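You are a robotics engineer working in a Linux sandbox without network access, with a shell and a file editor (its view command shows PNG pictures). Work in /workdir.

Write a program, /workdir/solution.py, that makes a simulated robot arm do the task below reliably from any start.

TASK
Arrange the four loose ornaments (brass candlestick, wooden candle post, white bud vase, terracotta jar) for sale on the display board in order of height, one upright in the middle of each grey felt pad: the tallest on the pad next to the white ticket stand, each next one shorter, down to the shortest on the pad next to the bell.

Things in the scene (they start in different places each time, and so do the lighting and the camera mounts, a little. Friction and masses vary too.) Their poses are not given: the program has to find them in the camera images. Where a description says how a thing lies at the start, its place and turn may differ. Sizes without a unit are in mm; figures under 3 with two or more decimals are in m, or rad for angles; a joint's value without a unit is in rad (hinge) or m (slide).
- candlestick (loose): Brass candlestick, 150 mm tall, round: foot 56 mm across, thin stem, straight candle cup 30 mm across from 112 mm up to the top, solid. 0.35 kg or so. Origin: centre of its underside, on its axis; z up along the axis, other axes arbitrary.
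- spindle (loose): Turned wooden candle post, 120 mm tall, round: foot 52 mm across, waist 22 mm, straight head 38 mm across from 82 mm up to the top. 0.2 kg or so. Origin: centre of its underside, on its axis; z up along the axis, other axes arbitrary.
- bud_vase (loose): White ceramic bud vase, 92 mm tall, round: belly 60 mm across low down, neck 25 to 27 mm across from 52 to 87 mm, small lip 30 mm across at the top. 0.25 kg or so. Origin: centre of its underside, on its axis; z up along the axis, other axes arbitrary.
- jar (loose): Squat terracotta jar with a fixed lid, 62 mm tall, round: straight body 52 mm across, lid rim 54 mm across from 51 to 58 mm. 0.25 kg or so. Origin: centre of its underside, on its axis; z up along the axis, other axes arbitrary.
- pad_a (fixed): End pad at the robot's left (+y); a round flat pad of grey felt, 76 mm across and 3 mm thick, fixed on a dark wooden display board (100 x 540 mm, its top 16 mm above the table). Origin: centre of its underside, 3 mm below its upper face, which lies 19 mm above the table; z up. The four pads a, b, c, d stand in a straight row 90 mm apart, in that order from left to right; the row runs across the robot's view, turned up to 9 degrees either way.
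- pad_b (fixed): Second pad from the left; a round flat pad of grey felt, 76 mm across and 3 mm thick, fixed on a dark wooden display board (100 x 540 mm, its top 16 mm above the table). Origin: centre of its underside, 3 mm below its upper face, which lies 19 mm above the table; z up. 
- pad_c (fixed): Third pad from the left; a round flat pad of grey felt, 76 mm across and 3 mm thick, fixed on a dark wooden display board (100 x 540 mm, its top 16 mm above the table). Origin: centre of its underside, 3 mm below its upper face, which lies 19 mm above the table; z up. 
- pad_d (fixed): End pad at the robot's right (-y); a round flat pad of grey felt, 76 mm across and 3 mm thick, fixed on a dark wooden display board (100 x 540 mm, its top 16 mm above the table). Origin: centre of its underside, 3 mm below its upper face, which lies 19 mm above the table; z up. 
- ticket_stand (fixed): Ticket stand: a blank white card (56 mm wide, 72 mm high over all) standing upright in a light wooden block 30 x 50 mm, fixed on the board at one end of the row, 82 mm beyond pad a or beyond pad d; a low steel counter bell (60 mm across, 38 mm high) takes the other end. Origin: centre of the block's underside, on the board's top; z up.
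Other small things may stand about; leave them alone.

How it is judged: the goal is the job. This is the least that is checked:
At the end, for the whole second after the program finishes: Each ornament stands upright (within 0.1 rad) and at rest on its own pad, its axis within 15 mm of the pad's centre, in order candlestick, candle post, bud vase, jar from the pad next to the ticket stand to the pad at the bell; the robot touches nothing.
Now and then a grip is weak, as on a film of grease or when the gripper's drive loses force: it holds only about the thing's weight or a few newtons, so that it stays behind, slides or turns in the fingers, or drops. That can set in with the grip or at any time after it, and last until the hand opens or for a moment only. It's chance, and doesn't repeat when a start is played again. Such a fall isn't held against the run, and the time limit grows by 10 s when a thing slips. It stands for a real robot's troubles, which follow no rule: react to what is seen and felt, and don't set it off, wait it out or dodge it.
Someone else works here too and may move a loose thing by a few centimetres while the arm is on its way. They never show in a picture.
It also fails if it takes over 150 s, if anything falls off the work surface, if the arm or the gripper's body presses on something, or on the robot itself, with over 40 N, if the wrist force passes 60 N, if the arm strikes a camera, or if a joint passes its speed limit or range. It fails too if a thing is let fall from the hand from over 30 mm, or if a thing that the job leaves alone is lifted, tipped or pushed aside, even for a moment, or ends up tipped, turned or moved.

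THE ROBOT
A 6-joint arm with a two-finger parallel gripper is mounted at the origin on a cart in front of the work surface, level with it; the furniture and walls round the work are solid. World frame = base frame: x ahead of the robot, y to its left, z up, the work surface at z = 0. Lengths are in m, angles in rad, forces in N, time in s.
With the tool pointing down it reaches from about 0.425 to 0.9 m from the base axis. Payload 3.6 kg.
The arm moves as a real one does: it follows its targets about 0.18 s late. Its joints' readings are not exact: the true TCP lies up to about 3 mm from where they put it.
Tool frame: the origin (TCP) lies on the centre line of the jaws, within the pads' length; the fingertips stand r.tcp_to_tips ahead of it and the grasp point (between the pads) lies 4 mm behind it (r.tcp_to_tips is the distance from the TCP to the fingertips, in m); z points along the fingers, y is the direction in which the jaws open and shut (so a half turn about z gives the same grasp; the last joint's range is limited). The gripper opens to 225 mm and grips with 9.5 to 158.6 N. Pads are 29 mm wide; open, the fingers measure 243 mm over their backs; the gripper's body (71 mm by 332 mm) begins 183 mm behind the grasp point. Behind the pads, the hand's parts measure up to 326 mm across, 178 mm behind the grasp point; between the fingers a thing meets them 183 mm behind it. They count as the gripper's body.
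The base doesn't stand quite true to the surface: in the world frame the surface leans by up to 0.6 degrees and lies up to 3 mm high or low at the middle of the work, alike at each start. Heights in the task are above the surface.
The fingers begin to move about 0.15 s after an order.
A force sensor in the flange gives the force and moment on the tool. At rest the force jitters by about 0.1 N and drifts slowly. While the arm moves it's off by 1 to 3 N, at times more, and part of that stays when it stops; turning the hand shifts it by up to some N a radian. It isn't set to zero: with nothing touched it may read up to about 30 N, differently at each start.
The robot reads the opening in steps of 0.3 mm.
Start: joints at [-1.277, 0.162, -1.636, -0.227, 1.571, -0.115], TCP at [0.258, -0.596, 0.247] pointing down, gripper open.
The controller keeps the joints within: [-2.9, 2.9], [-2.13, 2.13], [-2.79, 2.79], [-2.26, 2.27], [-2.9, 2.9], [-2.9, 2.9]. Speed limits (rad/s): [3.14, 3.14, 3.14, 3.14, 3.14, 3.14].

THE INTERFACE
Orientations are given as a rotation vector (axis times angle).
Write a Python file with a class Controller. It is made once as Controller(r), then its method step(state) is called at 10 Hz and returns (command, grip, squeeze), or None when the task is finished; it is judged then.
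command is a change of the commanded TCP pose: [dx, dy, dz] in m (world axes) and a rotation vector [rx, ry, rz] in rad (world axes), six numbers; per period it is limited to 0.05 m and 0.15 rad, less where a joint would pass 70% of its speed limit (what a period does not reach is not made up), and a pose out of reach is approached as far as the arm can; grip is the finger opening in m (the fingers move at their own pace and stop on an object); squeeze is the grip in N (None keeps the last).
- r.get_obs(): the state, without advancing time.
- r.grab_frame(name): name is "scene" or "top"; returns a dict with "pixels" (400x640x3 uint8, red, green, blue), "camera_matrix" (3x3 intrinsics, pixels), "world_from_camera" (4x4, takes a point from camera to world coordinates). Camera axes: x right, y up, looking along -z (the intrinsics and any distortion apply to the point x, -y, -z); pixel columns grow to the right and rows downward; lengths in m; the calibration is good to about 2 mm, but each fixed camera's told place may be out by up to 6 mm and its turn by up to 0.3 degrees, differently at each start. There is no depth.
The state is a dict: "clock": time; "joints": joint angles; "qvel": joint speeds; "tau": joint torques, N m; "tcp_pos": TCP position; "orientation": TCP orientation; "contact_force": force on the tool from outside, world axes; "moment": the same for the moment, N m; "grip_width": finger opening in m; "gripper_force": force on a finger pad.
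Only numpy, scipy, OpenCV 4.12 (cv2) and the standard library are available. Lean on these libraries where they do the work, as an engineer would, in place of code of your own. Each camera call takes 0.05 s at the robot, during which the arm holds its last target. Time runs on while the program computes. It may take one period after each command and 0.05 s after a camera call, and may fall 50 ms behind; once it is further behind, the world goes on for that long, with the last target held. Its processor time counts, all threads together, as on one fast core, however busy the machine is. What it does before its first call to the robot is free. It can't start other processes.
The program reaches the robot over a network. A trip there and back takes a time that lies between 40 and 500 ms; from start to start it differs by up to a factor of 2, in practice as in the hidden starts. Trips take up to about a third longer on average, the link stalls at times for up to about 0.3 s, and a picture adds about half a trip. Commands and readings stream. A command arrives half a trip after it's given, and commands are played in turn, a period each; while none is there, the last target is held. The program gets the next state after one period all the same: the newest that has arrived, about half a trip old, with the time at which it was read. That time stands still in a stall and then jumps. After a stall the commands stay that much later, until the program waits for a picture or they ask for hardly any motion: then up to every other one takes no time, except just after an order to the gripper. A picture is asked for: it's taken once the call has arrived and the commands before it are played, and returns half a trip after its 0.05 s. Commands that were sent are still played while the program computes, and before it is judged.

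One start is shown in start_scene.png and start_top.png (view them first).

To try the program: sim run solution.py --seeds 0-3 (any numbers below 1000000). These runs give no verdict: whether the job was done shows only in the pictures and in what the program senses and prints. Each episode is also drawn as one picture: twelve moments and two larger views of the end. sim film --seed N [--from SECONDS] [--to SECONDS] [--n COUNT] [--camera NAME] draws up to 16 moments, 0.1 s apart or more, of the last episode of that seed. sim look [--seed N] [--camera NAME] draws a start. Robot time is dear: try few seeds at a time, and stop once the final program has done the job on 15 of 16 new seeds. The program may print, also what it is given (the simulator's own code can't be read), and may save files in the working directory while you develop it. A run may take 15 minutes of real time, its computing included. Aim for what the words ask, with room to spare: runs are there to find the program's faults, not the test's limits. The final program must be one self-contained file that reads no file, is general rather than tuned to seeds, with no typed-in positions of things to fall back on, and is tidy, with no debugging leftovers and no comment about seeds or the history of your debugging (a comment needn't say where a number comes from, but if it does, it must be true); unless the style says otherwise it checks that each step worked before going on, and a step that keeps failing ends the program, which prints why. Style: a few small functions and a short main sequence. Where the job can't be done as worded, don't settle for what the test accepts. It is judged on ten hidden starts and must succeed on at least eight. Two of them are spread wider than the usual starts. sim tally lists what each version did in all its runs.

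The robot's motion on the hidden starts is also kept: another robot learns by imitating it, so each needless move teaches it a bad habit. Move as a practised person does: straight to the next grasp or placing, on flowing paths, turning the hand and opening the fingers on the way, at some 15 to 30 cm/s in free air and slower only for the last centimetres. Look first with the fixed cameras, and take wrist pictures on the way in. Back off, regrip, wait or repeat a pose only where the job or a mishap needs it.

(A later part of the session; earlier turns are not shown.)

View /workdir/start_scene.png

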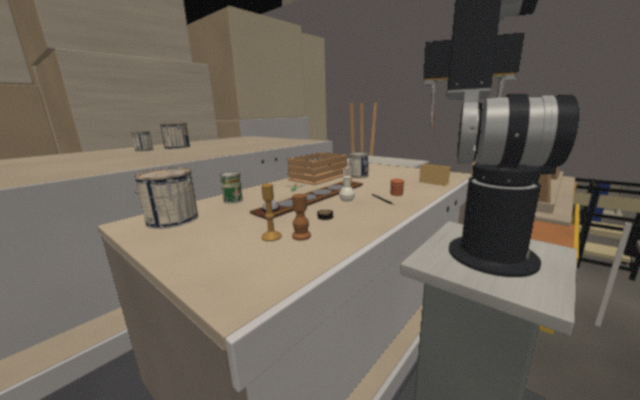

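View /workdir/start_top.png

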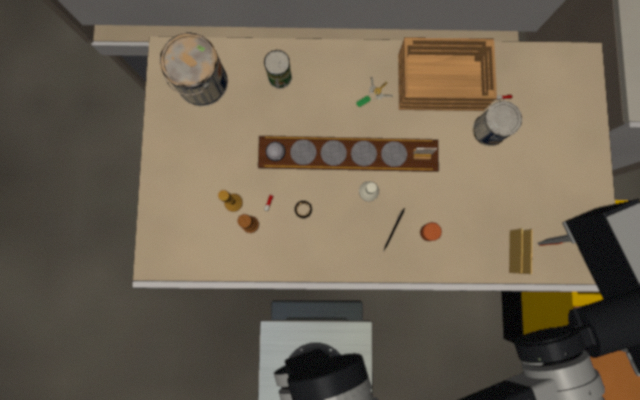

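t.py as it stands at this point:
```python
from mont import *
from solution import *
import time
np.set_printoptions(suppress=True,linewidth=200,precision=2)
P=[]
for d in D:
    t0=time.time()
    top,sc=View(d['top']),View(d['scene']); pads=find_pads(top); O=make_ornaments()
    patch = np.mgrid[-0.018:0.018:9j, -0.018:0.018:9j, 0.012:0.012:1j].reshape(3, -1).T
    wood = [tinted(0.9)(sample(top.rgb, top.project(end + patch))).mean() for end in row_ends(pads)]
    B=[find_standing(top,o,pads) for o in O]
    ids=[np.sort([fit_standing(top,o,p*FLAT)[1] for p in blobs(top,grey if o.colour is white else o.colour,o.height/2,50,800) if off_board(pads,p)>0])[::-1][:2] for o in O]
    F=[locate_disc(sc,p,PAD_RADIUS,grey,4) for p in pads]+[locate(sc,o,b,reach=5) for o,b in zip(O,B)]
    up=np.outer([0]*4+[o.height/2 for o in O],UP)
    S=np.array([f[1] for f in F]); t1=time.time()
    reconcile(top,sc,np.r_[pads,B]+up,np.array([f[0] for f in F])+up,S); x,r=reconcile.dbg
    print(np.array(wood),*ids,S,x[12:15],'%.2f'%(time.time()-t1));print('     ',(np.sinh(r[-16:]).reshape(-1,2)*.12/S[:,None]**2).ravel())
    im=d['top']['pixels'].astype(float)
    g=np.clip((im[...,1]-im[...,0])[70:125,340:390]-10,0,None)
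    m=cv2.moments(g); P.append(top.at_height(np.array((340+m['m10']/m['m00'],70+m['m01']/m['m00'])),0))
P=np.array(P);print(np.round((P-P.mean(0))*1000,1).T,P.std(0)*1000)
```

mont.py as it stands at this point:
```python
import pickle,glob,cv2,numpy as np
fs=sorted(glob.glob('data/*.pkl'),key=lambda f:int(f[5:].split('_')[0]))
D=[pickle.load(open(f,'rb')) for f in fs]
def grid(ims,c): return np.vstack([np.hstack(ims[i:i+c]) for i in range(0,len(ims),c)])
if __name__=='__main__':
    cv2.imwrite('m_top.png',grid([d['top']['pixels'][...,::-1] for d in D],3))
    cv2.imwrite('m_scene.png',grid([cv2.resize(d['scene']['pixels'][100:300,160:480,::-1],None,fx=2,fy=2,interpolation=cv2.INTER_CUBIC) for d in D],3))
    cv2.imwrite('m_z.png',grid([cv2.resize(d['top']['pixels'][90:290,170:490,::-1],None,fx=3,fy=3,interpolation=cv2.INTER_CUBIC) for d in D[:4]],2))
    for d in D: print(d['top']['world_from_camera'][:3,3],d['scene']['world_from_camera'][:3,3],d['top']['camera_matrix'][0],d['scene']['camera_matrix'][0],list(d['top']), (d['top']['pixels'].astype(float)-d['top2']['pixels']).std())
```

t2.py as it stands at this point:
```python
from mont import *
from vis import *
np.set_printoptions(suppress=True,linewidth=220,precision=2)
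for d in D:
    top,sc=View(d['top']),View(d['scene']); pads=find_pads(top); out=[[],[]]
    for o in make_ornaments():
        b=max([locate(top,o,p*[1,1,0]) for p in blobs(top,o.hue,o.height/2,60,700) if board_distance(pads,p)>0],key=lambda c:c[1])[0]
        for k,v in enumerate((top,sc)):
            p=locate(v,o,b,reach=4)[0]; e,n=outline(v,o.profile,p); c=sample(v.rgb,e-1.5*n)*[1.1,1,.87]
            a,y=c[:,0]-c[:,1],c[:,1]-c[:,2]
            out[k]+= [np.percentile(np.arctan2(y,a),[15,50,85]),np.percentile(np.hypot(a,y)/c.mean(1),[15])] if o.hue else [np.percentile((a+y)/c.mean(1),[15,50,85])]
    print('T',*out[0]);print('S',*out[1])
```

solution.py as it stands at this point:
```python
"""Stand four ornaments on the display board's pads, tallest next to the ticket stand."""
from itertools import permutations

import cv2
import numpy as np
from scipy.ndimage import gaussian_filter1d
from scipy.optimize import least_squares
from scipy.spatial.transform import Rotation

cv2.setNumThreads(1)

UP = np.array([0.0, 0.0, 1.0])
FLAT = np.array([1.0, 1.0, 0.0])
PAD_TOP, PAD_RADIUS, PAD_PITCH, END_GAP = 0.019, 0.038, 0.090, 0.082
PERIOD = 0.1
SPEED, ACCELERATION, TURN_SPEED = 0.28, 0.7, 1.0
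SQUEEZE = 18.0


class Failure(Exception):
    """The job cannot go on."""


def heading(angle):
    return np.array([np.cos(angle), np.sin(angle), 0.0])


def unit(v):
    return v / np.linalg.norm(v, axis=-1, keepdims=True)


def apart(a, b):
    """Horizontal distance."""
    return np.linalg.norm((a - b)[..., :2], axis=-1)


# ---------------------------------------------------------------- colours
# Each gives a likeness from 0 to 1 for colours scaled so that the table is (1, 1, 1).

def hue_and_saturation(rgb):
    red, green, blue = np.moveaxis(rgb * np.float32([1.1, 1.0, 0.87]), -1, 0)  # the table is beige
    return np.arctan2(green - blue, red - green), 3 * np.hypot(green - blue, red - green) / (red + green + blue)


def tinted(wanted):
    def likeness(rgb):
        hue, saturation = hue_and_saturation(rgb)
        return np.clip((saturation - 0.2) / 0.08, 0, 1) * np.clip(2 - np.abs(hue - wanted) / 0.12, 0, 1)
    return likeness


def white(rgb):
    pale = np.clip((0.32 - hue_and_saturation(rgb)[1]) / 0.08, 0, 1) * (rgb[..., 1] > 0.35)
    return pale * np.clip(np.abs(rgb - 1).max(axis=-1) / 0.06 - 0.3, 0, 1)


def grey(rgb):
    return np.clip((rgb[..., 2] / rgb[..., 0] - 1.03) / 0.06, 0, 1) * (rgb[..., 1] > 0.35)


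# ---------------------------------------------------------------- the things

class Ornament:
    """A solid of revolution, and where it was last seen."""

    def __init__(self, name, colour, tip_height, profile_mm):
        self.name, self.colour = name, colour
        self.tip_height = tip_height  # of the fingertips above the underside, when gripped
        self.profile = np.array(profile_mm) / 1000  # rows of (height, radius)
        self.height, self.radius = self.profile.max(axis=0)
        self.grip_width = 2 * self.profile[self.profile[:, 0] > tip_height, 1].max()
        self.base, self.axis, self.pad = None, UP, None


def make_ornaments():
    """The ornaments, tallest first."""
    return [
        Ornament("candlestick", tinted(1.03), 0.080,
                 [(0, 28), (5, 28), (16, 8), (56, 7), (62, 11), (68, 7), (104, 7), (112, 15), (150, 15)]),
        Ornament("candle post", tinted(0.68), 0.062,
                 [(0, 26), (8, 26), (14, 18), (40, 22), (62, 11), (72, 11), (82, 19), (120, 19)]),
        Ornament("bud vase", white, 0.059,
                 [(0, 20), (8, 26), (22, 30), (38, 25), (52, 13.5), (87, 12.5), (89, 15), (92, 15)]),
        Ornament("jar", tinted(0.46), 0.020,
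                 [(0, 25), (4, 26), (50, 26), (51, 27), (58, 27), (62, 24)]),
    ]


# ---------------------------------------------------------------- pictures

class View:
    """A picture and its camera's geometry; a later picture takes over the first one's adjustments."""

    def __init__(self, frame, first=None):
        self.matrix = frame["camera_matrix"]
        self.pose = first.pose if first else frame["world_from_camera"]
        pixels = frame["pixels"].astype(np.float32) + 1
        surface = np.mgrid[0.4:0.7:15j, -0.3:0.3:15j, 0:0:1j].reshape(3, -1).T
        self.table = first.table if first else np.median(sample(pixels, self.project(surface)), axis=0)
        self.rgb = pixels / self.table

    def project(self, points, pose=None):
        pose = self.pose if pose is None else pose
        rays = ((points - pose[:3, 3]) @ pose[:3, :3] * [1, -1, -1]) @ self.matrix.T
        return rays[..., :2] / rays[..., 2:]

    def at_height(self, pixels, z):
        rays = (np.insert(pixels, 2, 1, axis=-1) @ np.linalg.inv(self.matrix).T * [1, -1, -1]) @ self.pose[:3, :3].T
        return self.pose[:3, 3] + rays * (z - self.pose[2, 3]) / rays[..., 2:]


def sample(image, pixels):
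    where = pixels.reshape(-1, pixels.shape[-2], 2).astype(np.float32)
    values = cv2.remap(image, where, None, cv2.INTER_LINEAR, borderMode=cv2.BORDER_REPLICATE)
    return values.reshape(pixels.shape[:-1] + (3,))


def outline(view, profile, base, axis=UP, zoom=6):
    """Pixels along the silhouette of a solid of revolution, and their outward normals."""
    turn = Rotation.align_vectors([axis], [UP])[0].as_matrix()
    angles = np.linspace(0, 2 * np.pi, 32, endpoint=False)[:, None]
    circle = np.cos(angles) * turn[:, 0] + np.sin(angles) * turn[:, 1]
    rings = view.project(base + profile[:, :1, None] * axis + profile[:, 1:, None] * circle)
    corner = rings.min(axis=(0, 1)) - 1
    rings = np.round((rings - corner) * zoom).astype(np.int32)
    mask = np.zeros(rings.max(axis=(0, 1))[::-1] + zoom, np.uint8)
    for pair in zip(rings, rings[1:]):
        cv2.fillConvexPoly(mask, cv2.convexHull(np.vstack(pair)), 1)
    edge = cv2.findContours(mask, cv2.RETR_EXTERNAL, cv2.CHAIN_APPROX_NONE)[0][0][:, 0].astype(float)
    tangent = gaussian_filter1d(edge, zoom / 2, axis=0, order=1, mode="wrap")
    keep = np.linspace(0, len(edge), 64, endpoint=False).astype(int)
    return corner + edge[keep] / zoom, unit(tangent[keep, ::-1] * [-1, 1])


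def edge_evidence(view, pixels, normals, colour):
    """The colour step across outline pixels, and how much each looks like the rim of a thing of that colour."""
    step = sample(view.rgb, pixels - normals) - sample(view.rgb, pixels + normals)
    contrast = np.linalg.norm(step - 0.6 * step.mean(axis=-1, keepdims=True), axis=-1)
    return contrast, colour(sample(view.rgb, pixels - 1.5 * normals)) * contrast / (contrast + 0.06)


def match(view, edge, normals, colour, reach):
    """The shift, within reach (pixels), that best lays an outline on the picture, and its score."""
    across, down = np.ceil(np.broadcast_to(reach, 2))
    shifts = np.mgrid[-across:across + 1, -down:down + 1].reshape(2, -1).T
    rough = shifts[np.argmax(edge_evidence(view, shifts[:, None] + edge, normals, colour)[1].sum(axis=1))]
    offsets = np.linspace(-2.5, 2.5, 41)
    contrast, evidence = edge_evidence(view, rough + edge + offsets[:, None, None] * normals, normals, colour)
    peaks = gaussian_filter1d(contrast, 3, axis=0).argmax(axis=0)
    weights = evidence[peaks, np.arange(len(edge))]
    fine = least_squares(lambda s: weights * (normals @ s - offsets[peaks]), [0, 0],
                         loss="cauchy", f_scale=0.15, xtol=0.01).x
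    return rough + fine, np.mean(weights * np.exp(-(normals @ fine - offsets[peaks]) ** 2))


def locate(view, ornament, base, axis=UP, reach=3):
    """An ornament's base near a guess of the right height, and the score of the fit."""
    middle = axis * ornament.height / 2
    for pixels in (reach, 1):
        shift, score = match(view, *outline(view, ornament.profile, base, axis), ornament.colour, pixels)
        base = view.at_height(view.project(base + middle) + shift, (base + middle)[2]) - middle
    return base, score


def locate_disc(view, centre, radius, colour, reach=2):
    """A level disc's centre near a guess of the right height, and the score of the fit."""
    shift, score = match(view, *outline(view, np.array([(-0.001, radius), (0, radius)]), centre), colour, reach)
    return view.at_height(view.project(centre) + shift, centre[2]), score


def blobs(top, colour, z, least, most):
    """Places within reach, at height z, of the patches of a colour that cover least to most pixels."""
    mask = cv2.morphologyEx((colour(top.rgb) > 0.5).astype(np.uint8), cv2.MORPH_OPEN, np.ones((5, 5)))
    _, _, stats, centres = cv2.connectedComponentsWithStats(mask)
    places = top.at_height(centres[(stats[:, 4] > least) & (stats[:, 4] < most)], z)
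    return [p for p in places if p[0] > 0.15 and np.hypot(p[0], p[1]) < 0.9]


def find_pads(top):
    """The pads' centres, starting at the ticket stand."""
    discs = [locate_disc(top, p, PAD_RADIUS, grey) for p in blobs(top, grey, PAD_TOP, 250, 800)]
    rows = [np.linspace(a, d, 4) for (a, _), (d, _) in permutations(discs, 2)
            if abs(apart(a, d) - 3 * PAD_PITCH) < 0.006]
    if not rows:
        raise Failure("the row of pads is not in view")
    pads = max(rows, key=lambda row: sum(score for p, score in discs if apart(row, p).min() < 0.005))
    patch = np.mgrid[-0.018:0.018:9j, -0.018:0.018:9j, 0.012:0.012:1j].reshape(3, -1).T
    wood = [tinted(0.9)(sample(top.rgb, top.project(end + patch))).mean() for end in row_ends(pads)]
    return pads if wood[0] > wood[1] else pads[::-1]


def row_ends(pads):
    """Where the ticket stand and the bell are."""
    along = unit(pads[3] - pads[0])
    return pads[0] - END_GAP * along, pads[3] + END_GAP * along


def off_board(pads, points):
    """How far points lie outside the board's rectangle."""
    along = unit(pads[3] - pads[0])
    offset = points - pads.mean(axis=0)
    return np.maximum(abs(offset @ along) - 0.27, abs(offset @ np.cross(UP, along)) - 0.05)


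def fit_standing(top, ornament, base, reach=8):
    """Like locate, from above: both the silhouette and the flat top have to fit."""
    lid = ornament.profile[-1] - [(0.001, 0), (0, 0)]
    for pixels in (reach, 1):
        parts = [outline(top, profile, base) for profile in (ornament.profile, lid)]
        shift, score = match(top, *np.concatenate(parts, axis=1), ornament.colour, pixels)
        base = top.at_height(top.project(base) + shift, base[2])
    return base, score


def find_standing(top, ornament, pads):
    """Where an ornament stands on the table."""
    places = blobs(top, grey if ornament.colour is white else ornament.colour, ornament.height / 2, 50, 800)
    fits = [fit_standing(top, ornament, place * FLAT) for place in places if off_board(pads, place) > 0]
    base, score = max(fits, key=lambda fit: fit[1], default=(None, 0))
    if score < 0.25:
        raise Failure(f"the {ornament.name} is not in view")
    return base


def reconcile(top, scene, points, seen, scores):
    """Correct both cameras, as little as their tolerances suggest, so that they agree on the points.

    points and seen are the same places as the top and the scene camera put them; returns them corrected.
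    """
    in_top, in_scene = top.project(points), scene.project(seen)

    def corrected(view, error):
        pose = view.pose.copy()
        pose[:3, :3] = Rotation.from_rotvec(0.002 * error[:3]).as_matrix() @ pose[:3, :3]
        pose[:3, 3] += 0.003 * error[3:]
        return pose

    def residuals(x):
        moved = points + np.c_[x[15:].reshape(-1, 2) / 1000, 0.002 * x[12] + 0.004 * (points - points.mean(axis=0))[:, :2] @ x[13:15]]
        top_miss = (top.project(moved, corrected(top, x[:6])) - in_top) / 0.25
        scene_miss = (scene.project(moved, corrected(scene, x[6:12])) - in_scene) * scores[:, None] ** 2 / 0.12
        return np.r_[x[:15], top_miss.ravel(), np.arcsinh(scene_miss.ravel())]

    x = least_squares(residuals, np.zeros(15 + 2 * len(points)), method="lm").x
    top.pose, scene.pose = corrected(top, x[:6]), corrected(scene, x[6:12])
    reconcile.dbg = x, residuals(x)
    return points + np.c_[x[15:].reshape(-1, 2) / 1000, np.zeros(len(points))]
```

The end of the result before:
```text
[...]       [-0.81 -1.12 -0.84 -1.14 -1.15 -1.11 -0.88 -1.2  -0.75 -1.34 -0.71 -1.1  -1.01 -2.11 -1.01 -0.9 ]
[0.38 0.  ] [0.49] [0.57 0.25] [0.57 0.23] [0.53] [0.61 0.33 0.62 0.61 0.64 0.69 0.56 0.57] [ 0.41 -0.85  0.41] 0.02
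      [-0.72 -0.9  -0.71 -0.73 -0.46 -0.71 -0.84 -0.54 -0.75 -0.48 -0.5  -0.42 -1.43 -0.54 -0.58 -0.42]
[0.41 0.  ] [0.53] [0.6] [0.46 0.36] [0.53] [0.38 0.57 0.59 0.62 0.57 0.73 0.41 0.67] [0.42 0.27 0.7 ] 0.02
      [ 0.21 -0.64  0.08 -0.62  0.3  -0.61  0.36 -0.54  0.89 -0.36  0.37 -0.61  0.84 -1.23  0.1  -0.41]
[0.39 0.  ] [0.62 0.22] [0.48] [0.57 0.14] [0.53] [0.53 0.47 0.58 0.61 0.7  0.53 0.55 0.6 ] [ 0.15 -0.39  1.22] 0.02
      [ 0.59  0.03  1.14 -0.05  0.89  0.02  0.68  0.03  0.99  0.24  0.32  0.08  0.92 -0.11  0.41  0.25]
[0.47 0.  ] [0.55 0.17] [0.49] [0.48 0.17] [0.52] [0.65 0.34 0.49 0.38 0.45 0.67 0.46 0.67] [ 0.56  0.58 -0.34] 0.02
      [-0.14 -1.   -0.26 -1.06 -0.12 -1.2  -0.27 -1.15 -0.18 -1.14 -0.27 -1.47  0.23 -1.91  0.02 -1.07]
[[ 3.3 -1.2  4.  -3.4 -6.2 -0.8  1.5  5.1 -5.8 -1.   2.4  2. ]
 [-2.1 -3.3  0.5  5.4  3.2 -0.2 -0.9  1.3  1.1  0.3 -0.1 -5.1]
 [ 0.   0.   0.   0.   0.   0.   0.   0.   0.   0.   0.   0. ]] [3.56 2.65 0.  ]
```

```bash
cd /workdir; python3 - <<'E'
s=open('solution.py').read()
s=s.replace("    reconcile.dbg = x, residuals(x)\n","").replace("    top.pose, scene.pose = corr","    reconcile.dbg = x, residuals(x)\n    top.pose, scene.pose = corr")
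open('solution.py','w').write(s)
E
python3 t.py | cut -c1-150 | grep -v '^\[0'
cat > t2.py <<'E'
from mont import *
from solution import *
ims=[]
for d in D:
    top,sc=View(d['top']),View(d['scene']); pads=find_pads(top); o=make_ornaments()[2]
    F=sorted([fit_standing(top,o,p*FLAT) for p in blobs(top,grey,o.height/2,50,800) if off_board(pads,p)>0],key=lambda f:-f[1]);row=[]
    for v,p in ((top,F[0][0]),(top,F[1][0]),(sc,locate(sc,o,F[0][0],reach=5)[0])):
        e,n=outline(v,o.profile,p); u0=np.round(e.mean(0)-[20,26]).astype(int)
        im=cv2.resize(np.clip(v.rgb*v.table,0,255).astype('u1')[u0[1]:u0[1]+52,u0[0]:u0[0]+40,::-1],None,fx=4,fy=4,interpolation=cv2.INTER_CUBIC)
        for q in (e-u0+.5)*4: im[int(q[1])%208,int(q[0])%160]=(0,0,255)
        row.append(im)
    ims.append(np.vstack(row))
cv2.imwrite('z.png',np.hstack(ims))
E
python3 t2.py
```

View /workdir/z.png

```text
      [-0.06  0.04  0.26  0.07 -0.18  0.06 -0.11 -0.02  0.29 -0.05 -0.01 -0.04  0.29  0.   -0.35  0.43]
      [-0.33 -0.25  0.28 -0.39 -0.28 -0.23  0.16 -0.36  0.03  0.45  0.07  0.08 -0.26 -0.23 -0.04  0.01]
      [-0.18 -0.12 -0.03 -0.15  0.28 -0.39  4.06 -0.5   0.35 -0.2  -0.03  0.1  -0.11  0.05 -0.12 -0.79]
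      [-0.21  0.14  0.05 -0.07 -0.31 -0.2  -0.35 -0.35  0.22  0.21  0.25  0.09 -0.07 -0.07  0.27 -0.1 ]
      [ 0.19 -0.12 -0.24 -0.18  0.29 -0.04  0.05 -0.    0.02 -0.06 -0.13  0.16 -0.16 -0.37 -0.01  0.21]
      [-0.01 -0.01 -0.13 -0.14 -0.04 -0.22 -0.93 -0.12  0.03  0.12 -0.02 -0.09 -0.49 -0.17  0.19  0.42]
      [ 0.04 -0.08 -0.12 -0.17 -0.09 -0.01  0.18 -0.03  0.    0.14  0.16 -0.03 -0.87 -0.33 -0.18  0.61]
      [-0.    0.11 -0.08  0.02 -0.43 -0.02 -0.19 -0.18  0.08 -0.13  0.06 -0.03  0.43 -0.1   0.    0.55]
      [-0.08 -0.45 -0.06 -0.26  0.22 -0.22 -0.13 -0.02 -0.05  0.05  0.27  0.18 -0.63  0.12  0.09  0.07]
      [-0.12 -0.13 -0.26 -0.07 -0.06 -0.02 -0.02  0.1   0.54  0.32  0.06 -0.16  0.47 -0.43 -0.21  0.12]
      [-0.13 -0.11  0.4  -0.18  0.13 -0.09 -0.1  -0.06  0.08  0.2  -0.53 -0.04  0.16 -0.29 -0.41  0.09]
      [-0.05  0.28 -0.15  0.17 -0.02 -0.01 -0.16 -0.01 -0.07  0.22 -0.13 -0.13  0.39 -0.25  0.16  0.08]
[[ 3.3 -1.2  4.  -3.4 -6.2 -0.8  1.5  5.1 -5.8 -1.   2.4  2. ]
 [-2.1 -3.3  0.5  5.4  3.2 -0.2 -0.9  1.3  1.1  0.3 -0.1 -5.1]
 [ 0.   0.   0.   0.   0.   0.   0.   0.   0.   0.   0.   0. ]] [3.56 2.65 0.  ]
```

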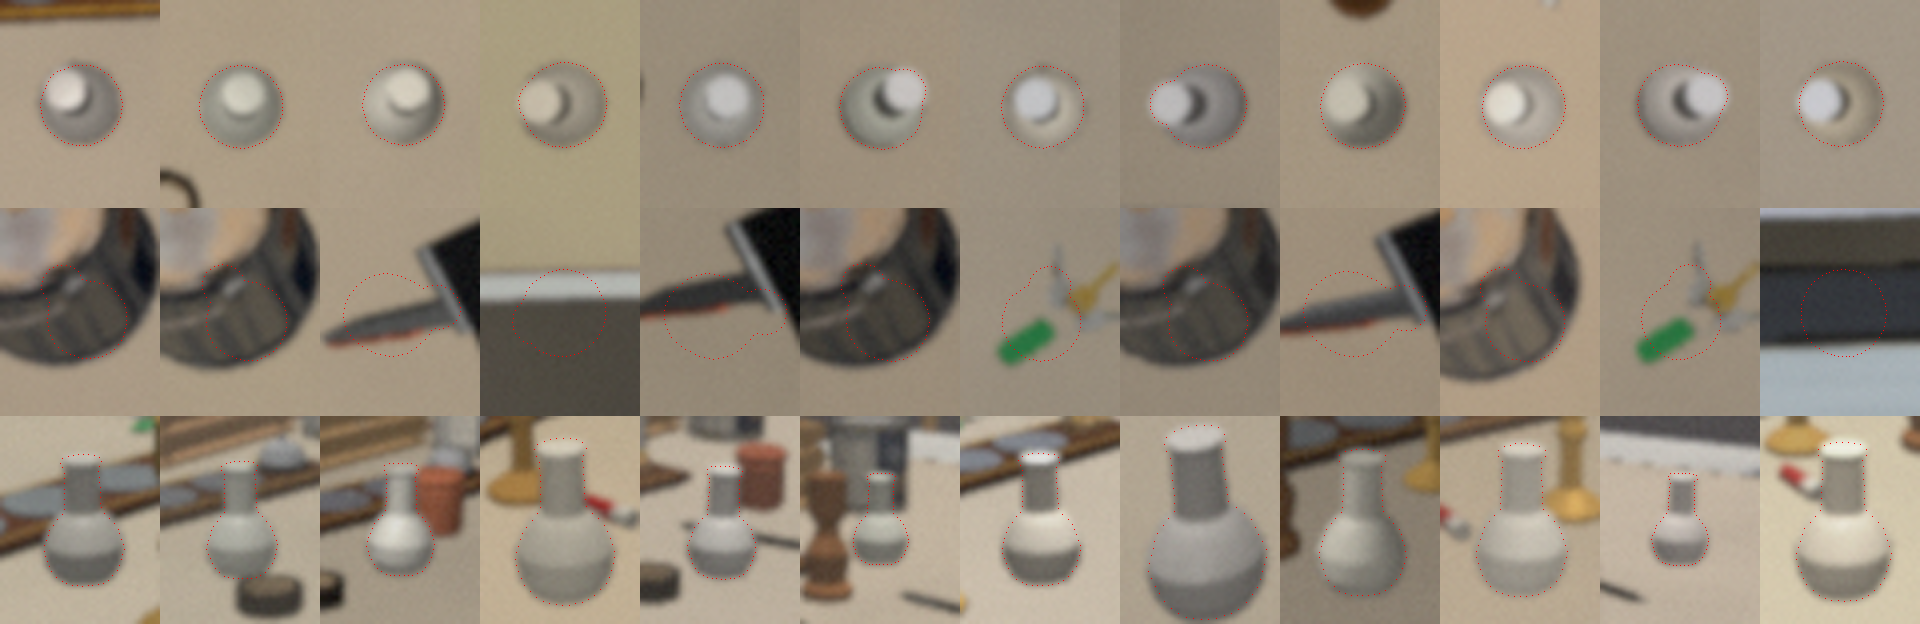

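```bash
cd /workdir; python3 - <<'E'
s=open('solution.py').read()
s=s.replace("    reconcile.dbg = x, residuals(x)\n","")
s=s.replace("blobs(top, grey if ornament","blobs(top, gleaming if ornament")
s=s.replace('''# ---------------------------------------------------------------- the things''','''def gleaming(rgb):
    return grey(rgb) * (rgb[..., 2] > 1.15)


# ---------------------------------------------------------------- the things''')
s=s.replace("if score < 0.25:","if score < 0.15:")
open('vis.py','w').write(s)
E
cat > mot.py <<'E'


def survey(top, scene):
    """The pads, and the ornaments with their places and their pads."""
    pads, ornaments = find_pads(top), make_ornaments()
    bases = [find_standing(top, ornament, pads) for ornament in ornaments]
    seen, scores = zip(*[locate_disc(scene, pad, PAD_RADIUS, grey, 4) for pad in pads],
                       *[locate(scene, ornament, base, reach=6) for ornament, base in zip(ornaments, bases)])
    middles = np.outer([0] * 4 + [ornament.height / 2 for ornament in ornaments], UP)
    places = reconcile(top, scene, np.r_[pads, bases] + middles, seen + middles, np.array(scores)) - middles
    for ornament, pad, base in zip(ornaments, places[:4], places[4:]):
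        ornament.pad, ornament.base = pad, base
    return places[:4], ornaments


# ---------------------------------------------------------------- paths

def pointing_down(yaw, tilt=0.0):
    return Rotation.from_euler("ZYX", [yaw, tilt, np.pi])


def arch(start, goal, rise, fall, obstacles):
    """The lowest arch from start to goal over obstacles (centre, radius, height); it begins and ends plumb."""
    t = np.linspace(0, 1, 40)[1:, None]
    first, last = start + rise * UP, goal + fall * UP
    lowest = max(first[2], last[2]) + min(0.03, apart(start, goal) / 4)
    for height in lowest + np.arange(0, 0.2, 0.005):
        over_start, over_goal = start * FLAT + height * UP, goal * FLAT + height * UP
        crest = (over_start + over_goal) / 2
        curve = np.vstack([(1 - t) ** 2 * a + 2 * t * (1 - t) * b + t ** 2 * c
                           for a, b, c in ((first, over_start, crest), (crest, over_goal, last))])
        if not any(np.any((apart(curve, centre) < min(radius, apart(np.array([start,goal]),centre).min()-.003)) & (curve[:, 2] < top)) for centre, radius, top in obstacles):
            break
    return np.vstack([start, first, curve, goal])


def pace(path, speed, end_speed=0.0):
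    """Points one period apart along a path, easing in and out and slowing in bends."""
    length = np.r_[0, np.cumsum(np.linalg.norm(np.diff(path, axis=0), axis=1) + 1e-6)]
    s = np.linspace(0, length[-1], 100)
    points = np.transpose([np.interp(s, length, column) for column in path.T])
    bend = np.linalg.norm(np.gradient(np.gradient(points, s, axis=0), s, axis=0), axis=1)
    limit = np.minimum(speed ** 2, 1.5 * ACCELERATION / (gaussian_filter1d(bend, 2) + 1e-6))
    limit[[0, -1]] = 0, end_speed ** 2
    v = np.sqrt(np.min(limit + 2 * ACCELERATION * abs(s - s[:, None]), axis=1))
    time = np.r_[0, np.cumsum(2 * np.diff(s) / (v[1:] + v[:-1]))]
    ticks = np.linspace(0, time[-1], int(np.ceil(time[-1] / PERIOD)) + 1)[1:]
    return np.transpose([np.interp(ticks, time, column) for column in points.T])


class Controller:
    def __init__(self, r):
        self.r = r
        self.state = r.get_obs()
        self.position = self.state["tcp_pos"]
        self.rotation = Rotation.from_rotvec(self.state["orientation"])
        self.opening = self.state["grip_width"]
        self.first_views = {}
        self.commands = self.run()
        self.tag=''

    def step(self, state):
        self.state = state
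        return next(self.commands, None)

    def look(self, camera):
        view = View(self.r.grab_frame(camera), self.first_views.get(camera))
        self.first_views.setdefault(camera, view)
        return view

    def command(self, position, rotation):
        change = np.r_[position - self.position, (rotation * self.rotation.inv()).as_rotvec()]
        self.position, self.rotation = position, rotation
        return change, self.opening, SQUEEZE

    def wait(self, done, periods=12):
        for _ in range(periods):
            if done():
                return
            yield self.command(self.position, self.rotation)

    def move(self, path, rotation=None, speed=SPEED, stop=lambda: False):
        start = self.rotation
        turn = np.zeros(3) if rotation is None else (rotation * start.inv()).as_rotvec()
        points = pace(np.array(path), speed)
        for i, point in enumerate(points):
            if stop(): return
            t=(i+1)/len(points)
            yield self.command(point, Rotation.from_rotvec(turn * t*t*(3-2*t)) * start)

    def run(self):
        top, scene = self.look("top"), self.look("scene")
        pads, O = survey(top, scene); self.O=O
        rot = pointing_down(-0.8); tips=self.r.tcp_to_tips
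        ends=[(e,0.035,h) for e,h in zip(row_ends(pads),(0.088,0.054))]
        def report(tag):
            v=self.look('scene'); F=[locate(v,q,q.base,reach=(22,9)) for q in O]
            print('%.1f'%self.state['clock'],tag,*['(%.0f %.0f %.2f)'%(*(b-q.base)[:2]*1000,s) for q,(b,s) in zip(O,F)])
            return F
        for o in sorted(O,key=lambda o:o.base[1]):
            hold=(o.tip_height+tips)*UP
            things=lambda skip=None:[(q.base,q.radius,q.base[2]+q.height) for q in O if q is not skip]+ends
            self.opening=o.grip_width+0.04; self.tag='go '+o.name
            hover=o.base+(o.height+tips+0.02)*UP
            rise=max([h+tips+.01-self.position[2] for c,r,h in things() if apart(c,self.position)<.03],default=0)
            yield from self.move(arch(self.position,hover,rise,0,[(c,r+.07,h+.03) for c,r,h in things()]),rot)
            b,s=report('hover '+o.name)[O.index(o)]
            if apart(b,o.base)>.012 and s>.25: o.base=b
            self.tag='down'
            yield from self.move(arch(self.position,o.base+hold,0,self.position[2]-hold[2],[]),speed=.15)
            report('   down')
            self.opening=0; self.tag='close'
            yield from self.wait(lambda:self.state['gripper_force']>SQUEEZE*.6)
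            self.tag='carry'
            yield from self.move(arch(self.position,o.pad+hold+.01*UP,.025,0.005,[(c,r+.05,h+.02+hold[2]) for c,r,h in things(o)]))
            self.look('scene'); self.tag='lower'
            yield from self.wait(lambda:False,1)
            f0=self.state['contact_force'][2]
            yield from self.move([self.position,self.position-.018*UP],speed=.02,stop=lambda:self.state['contact_force'][2]>f0+4)
            self.opening=o.grip_width+.03; self.tag='open'
            yield from self.wait(lambda:self.state['grip_width']>o.grip_width+.004)
            o.base=o.pad
        yield from self.move([self.position,self.position+.1*UP])
        report('end')
E
cat > dbg.py <<'E'


import pickle, os
_Base = Controller
class Controller(_Base):
    def __init__(s, r):
        s.log=[]; s.frames=[]
        class P:
            tcp_to_tips=r.tcp_to_tips
            def get_obs(_): return r.get_obs()
            def grab_frame(_,n):
                f=r.grab_frame(n); s.frames.append((n,f,r.get_obs(),s.where())); return f
        super().__init__(P())
    def where(s):
        g=getattr(s,'commands',None); n=[]
        while g is not None and hasattr(g,'gi_code'): n.append(g.gi_code.co_name); g=g.gi_yieldfrom
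        return getattr(s,'tag','/'.join(n[1:]))
    def step(s, st):
        o=super().step(st); s.log.append((st,s.position.copy(),s.opening,s.where()))
        if o is None:
            k=int(s.frames[0][1]['pixels'].sum())%100000
            pickle.dump((s.log,s.frames),open('logs/%d.pkl'%k,'wb')); print('log',k)
        return o
E
mkdir -p logs; cat vis.py mot.py dbg.py > dev.py; time sim run dev.py --seeds 0-7
```

```text
seed 0: ran (31.22 s, 0.21 s of it while the program computed)
  peaks (forces smoothed over 0.04 s; joint_speed as a share of its limit): {'wrist_N': 32.15, 'joint_speed': 0.28}
  printed:
    3.0 hover jar (7 -7 0.61) (7 -3 0.73) (-1 0 0.43) (0 -0 0.64)
    3.8    down (7 -6 0.62) (7 -3 0.73) (-1 -0 0.44) (0 -1 0.64)
    9.3 hover bud vase (7 -6 0.62) (7 -3 0.74) (1 -2 0.53) (5 -6 0.42)
    10.0    down (7 -6 0.63) (7 -3 0.73) (1 -3 0.52) (6 -6 0.32)
    15.4 hover candlestick (7 -6 0.62) (7 -3 0.73) (-19 20 0.43) (6 -7 0.55)
    16.4    down (7 -6 0.62) (7 -3 0.73) (-19 20 0.40) (6 -7 0.59)
    22.2 hover candle post (13 -8 0.72) (7 -3 0.73) (-20 22 0.42) (7 -8 0.58)
    23.1    down (13 -8 0.73) (7 -3 0.74) (-17 19 0.41) (6 -7 0.60)
    29.7 end (13 -8 0.72) (11 -8 0.57) (-19 21 0.42) (6 -7 0.58)
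    log 56157
seed 1: ran (32.07 s, 0.15 s of it while the program computed)
  peaks (forces smoothed over 0.04 s; joint_speed as a share of its limit): {'wrist_N': 38.48, 'joint_speed': 0.31}
  printed:
    2.6 hover jar (6 -4 0.60) (2 -1 0.68) (1 -2 0.60) (4 1 0.50)
    3.5    down (5 -3 0.57) (3 -2 0.68) (1 -2 0.58) (2 3 0.54)
    9.6 hover candle post (5 -3 0.57) (2 -1 0.67) (1 -1 0.59) (12 -8 0.59)
    10.6    down (6 -4 0.56) (2 -1 0.68) (2 -2 0.60) (12 -8 0.60)
    16.1 hover candlestick (6 -4 0.47) (17 -9 0.36) (2 -2 0.60) (13 -8 0.58)
    17.1    down (6 -4 0.50) (13 -6 0.34) (1 -2 0.61) (12 -8 0.62)
    23.4 hover bud vase (13 -6 0.69) (10 -3 0.31) (1 -1 0.58) (12 -8 0.40)
    24.1    down (13 -5 0.68) (7 -1 0.38) (1 -2 0.61) (1 4 0.39)
    30.5 end (13 -6 0.67) (10 -3 0.56) (11 -3 0.28) (13 -8 0.59)
    log 57598
seed 2: ran (34.57 s, 0.13 s of it while the program computed)
  peaks (forces smoothed over 0.04 s; joint_speed as a share of its limit): {'wrist_N': 37.52, 'joint_speed': 0.31}; upsets: ['candlestick was moved 19 mm at 16.2 s']
  printed:
    3.1 hover jar (3 -2 0.45) (0 -0 0.69) (-3 3 0.50) (-4 -4 0.36)
    4.1    down (3 -1 0.44) (0 -0 0.69) (-4 3 0.53) (-3 -7 0.33)
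    9.5 hover bud vase (3 -1 0.45) (0 -0 0.69) (-2 1 0.44) (9 -6 0.40)
    10.3    down (3 -1 0.45) (0 -0 0.70) (-1 0 0.44) (-4 9 0.45)
    16.4 hover candlestick (20 -10 0.46) (-0 -0 0.70) (15 -8 0.51) (8 -5 0.58)
    17.7    down (1 -1 0.46) (0 -0 0.70) (10 -2 0.49) (8 -5 0.59)
    25.1 hover candle post (9 -3 0.69) (0 -0 0.71) (15 -8 0.52) (8 -4 0.58)
    26.1    down (10 -3 0.70) (0 -0 0.72) (10 -2 0.51) (8 -5 0.60)
    33.0 end (9 -2 0.69) (13 -5 0.63) (15 -7 0.52) (8 -5 0.59)
    log 39852
seed 3: ran (31.35 s, 0.16 s of it while the program computed)
  peaks (forces smoothed over 0.04 s; joint_speed as a share of its limit): {'wrist_N': 39.31, 'joint_speed': 0.3}; upsets: ['candlestick was moved 25 mm at 7.3 s']
  printed:
    2.4 hover candle post (2 -1 0.69) (2 -4 0.72) (3 -1 0.51) (3 -5 0.59)
    3.4    down (1 -0 0.69) (2 -3 0.73) (3 -1 0.52) (3 -5 0.58)
    9.7 hover jar (-10 20 0.65) (12 -6 0.62) (3 -1 0.55) (3 -6 0.59)
    10.6    down (-9 20 0.64) (13 -7 0.61) (3 -1 0.52) (3 -6 0.60)
    16.2 hover bud vase (-9 19 0.64) (13 -7 0.45) (3 -1 0.54) (14 -2 0.71)
    17.0    down (-10 20 0.64) (14 -7 0.36) (2 -0 0.54) (11 1 0.72)
    22.4 hover candlestick (-10 20 0.64) (13 -7 0.54) (10 0 0.45) (14 -1 0.72)
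    23.7    down (-1 1 0.66) (13 -7 0.31) (8 1 0.42) (15 -2 0.70)
    29.8 end (13 -9 0.55) (13 -7 0.71) (10 0 0.44) (14 -1 0.70)
    log 72063
seed 4: ran (33.07 s, 0.2 s of it while the program computed)
  peaks (forces smoothed over 0.04 s; joint_speed as a share of its limit): {'wrist_N': 41.5, 'joint_speed': 0.31}
  printed:
    2.9 hover jar (7 -7 0.37) (5 -6 0.67) (1 -2 0.52) (1 -8 0.51)
    3.8    down (6 -7 0.37) (5 -6 0.68) (1 -3 0.51) (1 -8 0.50)
    10.4 hover bud vase (6 -6 0.38) (5 -6 0.67) (1 -3 0.52) (17 -10 0.64)
    11.2    down (7 -6 0.37) (5 -6 0.67) (1 -2 0.54) (18 -10 0.64)
    17.2 hover candlestick (6 -7 0.37) (5 -6 0.68) (-14 15 0.41) (18 -10 0.64)
    18.3    down (7 -6 0.36) (5 -6 0.68) (-14 14 0.41) (18 -10 0.63)
    24.7 hover candle post (-184 85 0.14) (5 -6 0.71) (-14 14 0.41) (17 -9 0.65)
    25.7    down (-177 77 0.13) (5 -6 0.72) (10 -6 0.33) (20 -11 0.57)
    31.5 end (-181 80 0.14) (17 -16 0.48) (-14 15 0.41) (17 -9 0.64)
    log 66788
seed 5: ran (34.0 s, 0.23 s of it while the program computed)
  peaks (forces smoothed over 0.04 s; joint_speed as a share of its limit): {'wrist_N': 33.92, 'joint_speed': 0.29}
  printed:
    2.4 hover candle post (6 -5 0.69) (4 -7 0.73) (-0 -4 0.53) (10 -11 0.56)
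    3.5    down (6 -5 0.68) (4 -7 0.72) (0 -4 0.55) (9 -11 0.55)
    10.4 hover jar (6 -5 0.70) (-50 54 0.16) (0 -4 0.57) (10 -11 0.55)
    11.6    down (6 -5 0.69) (-48 47 0.15) (0 -4 0.56) (-0 1 0.55)
    18.4 hover bud vase (6 -5 0.69) (-52 10 0.16) (0 -4 0.57) (-2 15 0.52)
    19.2    down (6 -5 0.68) (148 -195 0.16) (-0 -4 0.57) (-3 15 0.53)
    24.9 hover candlestick (7 -5 0.70) (-58 -33 0.15) (-13 19 0.40) (-3 15 0.53)
    26.0    down (6 -5 0.69) (-73 -15 0.14) (-14 19 0.31) (-3 15 0.53)
    32.4 end (17 -11 0.60) (-59 62 0.16) (-14 21 0.46) (-3 15 0.53)
    log 67634
seed 6: ran (35.98 s, 0.21 s of it while the program computed)
  peaks (forces smoothed over 0.04 s; joint_speed as a share of its limit): {'wrist_N': 39.78, 'joint_speed': 0.29}
  printed:
    2.9 hover candle post (6 -6 0.56) (2 -3 0.75) (3 -1 0.59) (8 -7 0.71)
    3.9    down (6 -6 0.54) (3 -3 0.76) (3 -1 0.58) (8 -7 0.71)
    9.7 hover candlestick (6 -5 0.57) (19 -9 0.63) (3 -1 0.59) (8 -7 0.71)
    10.9    down (6 -5 0.55) (19 -9 0.67) (3 -1 0.59) (8 -7 0.72)
    17.4 hover jar (20 -5 0.20) (19 -9 0.65) (3 -1 0.59) (8 -7 0.71)
    18.5    down (19 -7 0.24) (20 -9 0.64) (3 -1 0.60) (8 -7 0.71)
    26.4 hover bud vase (19 -6 0.72) (-49 38 0.29) (3 -1 0.60) (19 -9 0.64)
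    27.2    down (19 -6 0.72) (21 -10 0.65) (3 -1 0.59) (19 -9 0.65)
    34.3 end (19 -6 0.72) (20 -9 0.67) (21 -9 0.45) (19 -10 0.63)
    log 31045
seed 7: ran (33.23 s, 0.22 s of it while the program computed)
  peaks (forces smoothed over 0.04 s; joint_speed as a share of its limit): {'wrist_N': 39.63, 'joint_speed': 0.32}
  printed:
    2.8 hover bud vase (4 -4 0.61) (-1 1 0.67) (-5 3 0.41) (6 -4 0.69)
    3.6    down (3 -3 0.61) (-1 0 0.64) (-5 4 0.44) (6 -5 0.69)
    9.6 hover candle post (4 -4 0.57) (-1 0 0.67) (9 -8 0.45) (6 -4 0.69)
    10.6    down (4 -4 0.56) (-0 -0 0.67) (10 -7 0.45) (6 -5 0.69)
    17.1 hover candlestick (4 -4 0.58) (11 -6 0.74) (9 -8 0.45) (6 -4 0.71)
    18.3    down (4 -4 0.58) (8 -3 0.68) (8 -6 0.34) (6 -4 0.72)
    24.6 hover jar (12 -6 0.75) (10 -5 0.75) (-15 22 0.33) (6 -4 0.71)
    25.5    down (12 -6 0.73) (11 -6 0.72) (10 -6 0.38) (6 -4 0.72)
    31.6 end (13 -6 0.74) (10 -6 0.72) (9 -6 0.44) (10 -9 0.65)
    log 24559
seed 0 drawn, picture: /workdir/pics/film_21_0.png
seed 1 drawn, picture: /workdir/pics/film_21_1.png
seed 2 drawn, picture: /workdir/pics/film_21_2.png
seed 3 drawn, picture: /workdir/pics/film_21_3.png
seed 4 drawn, picture: /workdir/pics/film_21_4.png
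seed 5 drawn, picture: /workdir/pics/film_21_5.png
seed 6 drawn, picture: /workdir/pics/film_21_6.png
seed 7 drawn, picture: /workdir/pics/film_21_7.png
8 run

real	1m3.144s
user	0m0.027s
sys	0m0.000s
```

View /workdir/pics/film_21_5.png

```bash
cd /workdir; cat > lg.py <<'E'
import pickle,sys,numpy as np
np.set_printoptions(suppress=True,linewidth=200,precision=1)
log,fr=pickle.load(open('logs/%s.pkl'%sys.argv[1],'rb'))
for st,p,w,tag in log:
    if float(sys.argv[2])<=st['clock']<=float(sys.argv[3]): print('%.2f'%st['clock'],tag,'cz %.1f'%(p[2]*1e3),st['tcp_pos']*1e3,'w %.1f g %.1f'%(st['grip_width']*1e3,st['gripper_force']),st['contact_force']-log[0][0]['contact_force'])
E
python3 lg.py 67634 3.5 9
cat > ends.py <<'E'
import pickle,sys,numpy as np,cv2
ims=[]
for k in sys.argv[1:]:
    log,fr=pickle.load(open('logs/%s.pkl'%k,'rb')); f=[x[1] for x in fr if x[0]=='scene'][-1]
    im=cv2.resize(f['pixels'][135:250,205:395,::-1],None,fx=2.5,fy=2.5,interpolation=cv2.INTER_CUBIC); cv2.putText(im,k,(5,20),0,.6,(0,255,0)); ims.append(im)
while len(ims)%4: ims.append(ims[0]*0)
cv2.imwrite('z.png',np.vstack([np.hstack(ims[i:i+4]) for i in range(0,len(ims),4)]))
E
python3 ends.py 56157 57598 39852 72063 66788 67634 31045 24559
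```

View /workdir/z.png

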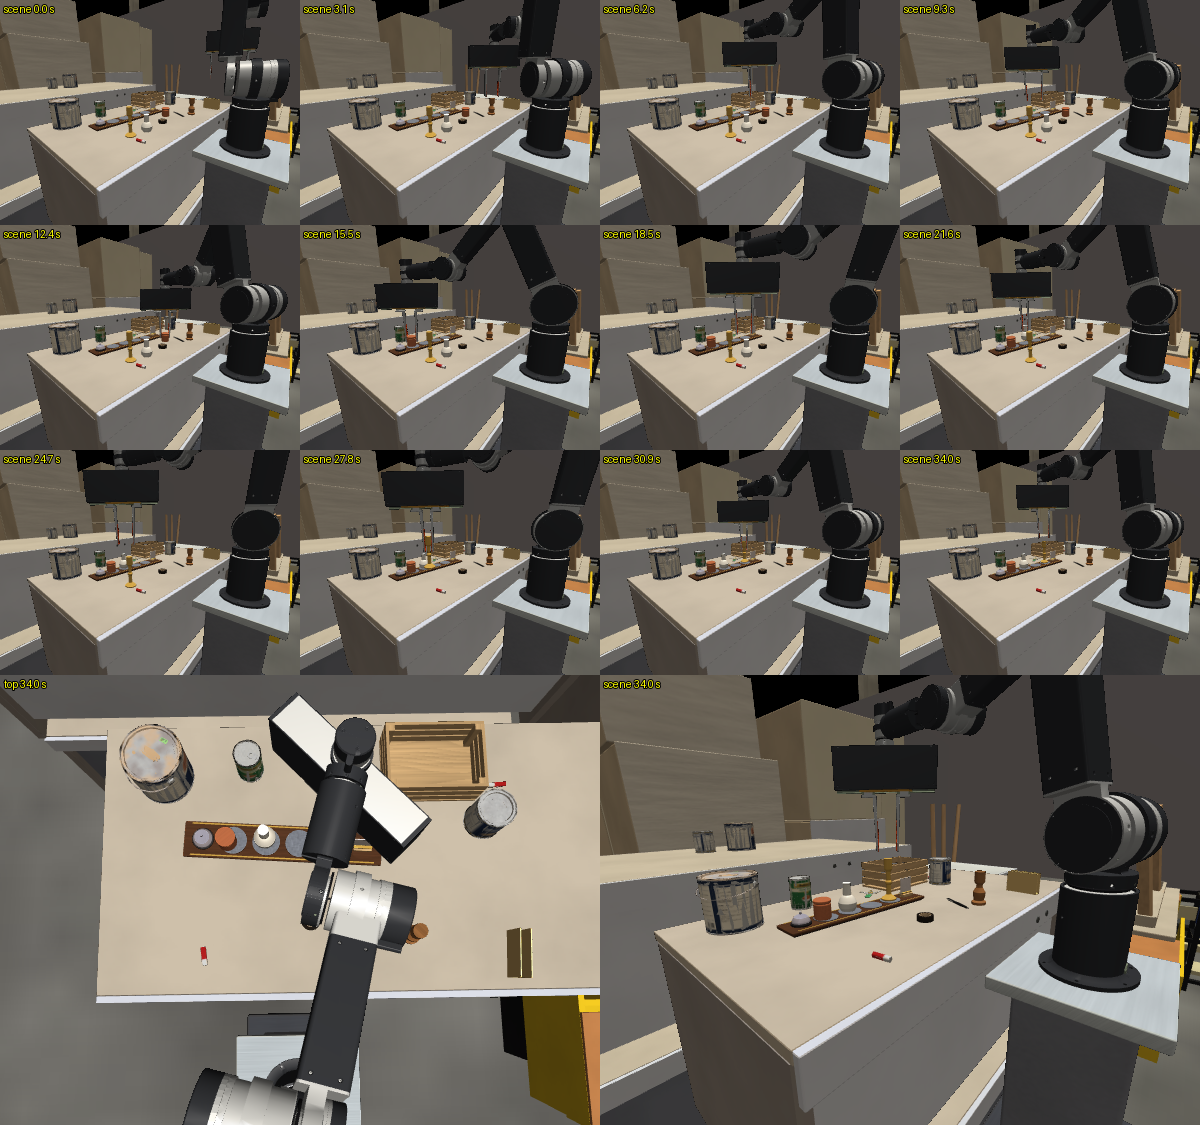

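```text
3.68 close cz 70.0 [ 400.6 -320.1   73.5] w 78.1 g 0.0 [-0.6 -0.2 -0.6]
3.87 close cz 70.0 [ 400.8 -320.3   71. ] w 78.1 g 0.0 [-0.8 -1.   0.2]
3.97 close cz 70.0 [ 400.9 -320.4   70.8] w 78.1 g 0.0 [-1.  -0.9  0.9]
4.07 close cz 70.0 [ 400.9 -320.3   70.7] w 71.7 g 0.0 [-0.7 -0.7  1. ]
4.17 close cz 70.0 [ 400.8 -320.3   70.6] w 59.0 g 0.0 [-0.8 -0.7  0.9]
4.27 close cz 70.0 [ 400.8 -320.3   70.6] w 45.7 g 0.0 [-0.8 -0.7  0.6]
4.37 carry cz 74.0 [ 400.9 -320.3   70.6] w 36.8 g 18.0 [-0.6 -0.9  1.1]
4.47 carry cz 83.2 [ 400.8 -320.3   70.6] w 36.8 g 18.0 [-1.  -0.8  1.2]
4.57 carry cz 99.6 [ 400.8 -320.3   70.6] w 36.8 g 11.0 [-0.9 -0.6  0.7]
4.67 carry cz 118.2 [ 400.8 -320.3   70.6] w 36.8 g 9.4 [-0.9 -0.5  0.6]
4.77 carry cz 133.2 [ 398.8 -318.1   70.3] w 36.6 g 9.4 [-1.8 -0.3 -3.1]
4.87 carry cz 143.5 [ 397.6 -316.8   77.1] w 37.1 g 9.3 [-2.2  0.2 -3. ]
4.97 carry cz 149.9 [ 399.3 -316.2   90.6] w 37.4 g 9.3 [-3.2 -1.  -3.1]
5.07 carry cz 154.1 [ 404.5 -311.2  106.7] w 37.4 g 9.4 [-2.8 -1.5 -0.9]
5.17 carry cz 156.7 [ 414.7 -300.3  121.6] w 37.1 g 9.3 [-0.9 -3.   1.1]
5.27 carry cz 158.2 [ 428.8 -284.6  133.4] w 16.3 g 0.0 [-1.5 -1.8  1.2]
5.37 carry cz 158.9 [ 444.7 -266.   141.4] w 1.9 g 0.0 [-1.2 -0.8  0. ]
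5.47 carry cz 158.9 [ 461.8 -246.5  148.6] w 0.6 g 0.0 [-1.9  0.8 -0.4]
5.57 carry cz 158.4 [ 479.7 -226.7  154. ] w 0.6 g 0.0 [ 0.2 -1.8  0.4]
5.67 carry cz 157.2 [ 497.1 -206.3  156.5] w 0.6 g 0.0 [-1.2 -2.1 -0. ]
5.77 carry cz 155.1 [ 514.6 -185.8  157.7] w 0.6 g 0.0 [-1.1 -0.5  1.6]
5.87 carry cz 151.7 [ 532.2 -165.3  158.1] w 0.6 g 0.0 [-1.7 -2.4  1.9]
5.97 carry cz 146.4 [ 549.8 -144.8  157.9] w 0.6 g 0.0 [-2.9 -2.1  1.3]
6.07 carry cz 137.9 [ 567.3 -124.3  156.9] w 0.6 g 0.0 [-0.6 -2.   1.2]
6.17 carry cz 125.7 [ 584.3 -103.7  154.7] w 0.6 g 0.0 [-0.4 -0.8  1.1]
6.27 carry cz 112.1 [600.5 -83.  150.9] w 0.6 g 0.0 [-1.4  0.6 -0.1]
6.37 carry cz 103.0 [616.6 -62.7 145.2] w 0.6 g 0.0 [-0.4 -0.5 -0.3]
6.47 carry cz 99.0 [632.9 -44.  137.7] w 0.6 g 0.0 [ 0.5 -1.3  0.4]
6.57 lower cz 99.0 [645.6 -28.9 127.1] w 0.6 g 0.0 [ 1.2 -0.3  0.7]
6.94 lower cz 97.4 [665.3 -14.8 103.7] w 0.6 g 0.0 [ 0.3 -0.4  0.6]
7.04 lower cz 95.6 [665.  -14.6 102.1] w 0.6 g 0.0 [-0.7 -0.5  0.2]
7.14 lower cz 93.7 [664.3 -14.4 100.9] w 0.6 g 0.0 [-1.2 -0.9  0.4]
7.24 lower cz 91.9 [663.9 -14.2  99.6] w 0.6 g 0.0 [-0.9 -0.8  0.8]
7.34 lower cz 90.0 [663.6 -14.1  97.7] w 0.6 g 0.0 [-1.4 -0.7  0.8]
7.44 lower cz 88.1 [663.4 -14.1  95.8] w 0.6 g 0.0 [-0.9 -1.   0.9]
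7.54 lower cz 86.3 [663.2 -14.3  93.8] w 0.6 g 0.0 [-1.1 -0.9  0.8]
7.64 lower cz 84.4 [663.2 -14.3  91.9] w 0.6 g 0.0 [-0.6 -0.7  0.4]
7.74 lower cz 82.6 [663.2 -14.3  90. ] w 0.6 g 0.0 [-1.  -0.5  0.3]
7.84 lower cz 81.0 [663.1 -14.3  88.1] w 0.6 g 0.0 [-1.1 -1.1  0.3]
7.94 open cz 81.0 [663.1 -14.3  86.3] w 0.6 g 0.0 [-0.4 -0.7  0.4]
8.04 open cz 81.0 [663.1 -14.3  84.4] w 0.6 g 0.0 [-0.5 -0.2  0.6]
8.14 open cz 81.0 [663.1 -14.3  82.8] w 0.6 g 0.0 [-0.6 -0.6  0.1]
8.24 open cz 81.0 [663.1 -14.3  81.9] w 2.8 g 0.0 [-0.8 -0.9  0.1]
8.34 open cz 81.0 [663.1 -14.3  81.6] w 14.1 g 0.0 [-0.7 -1.   0.3]
8.44 open cz 81.0 [663.1 -14.3  81.6] w 27.1 g 0.0 [-0.7 -1.   0.4]
8.54 open cz 81.0 [663.2 -14.3  81.6] w 40.7 g 0.0 [-0.7 -0.8  0.4]
8.64 go jar cz 84.5 [663.1 -14.3  81.5] w 54.3 g 0.0 [-0.7 -1.   0.4]
8.74 go jar cz 94.5 [663.2 -14.3  81.5] w 65.6 g 0.0 [-0.8 -0.7  0.6]
8.84 go jar cz 111.3 [663.1 -14.3  81.5] w 67.6 g 0.0 [-0.8 -0.6  0.6]
8.94 go jar cz 134.7 [663.1 -14.3  81.5] w 70.1 g 0.0 [ 1.1 -1.1  3.2]
```

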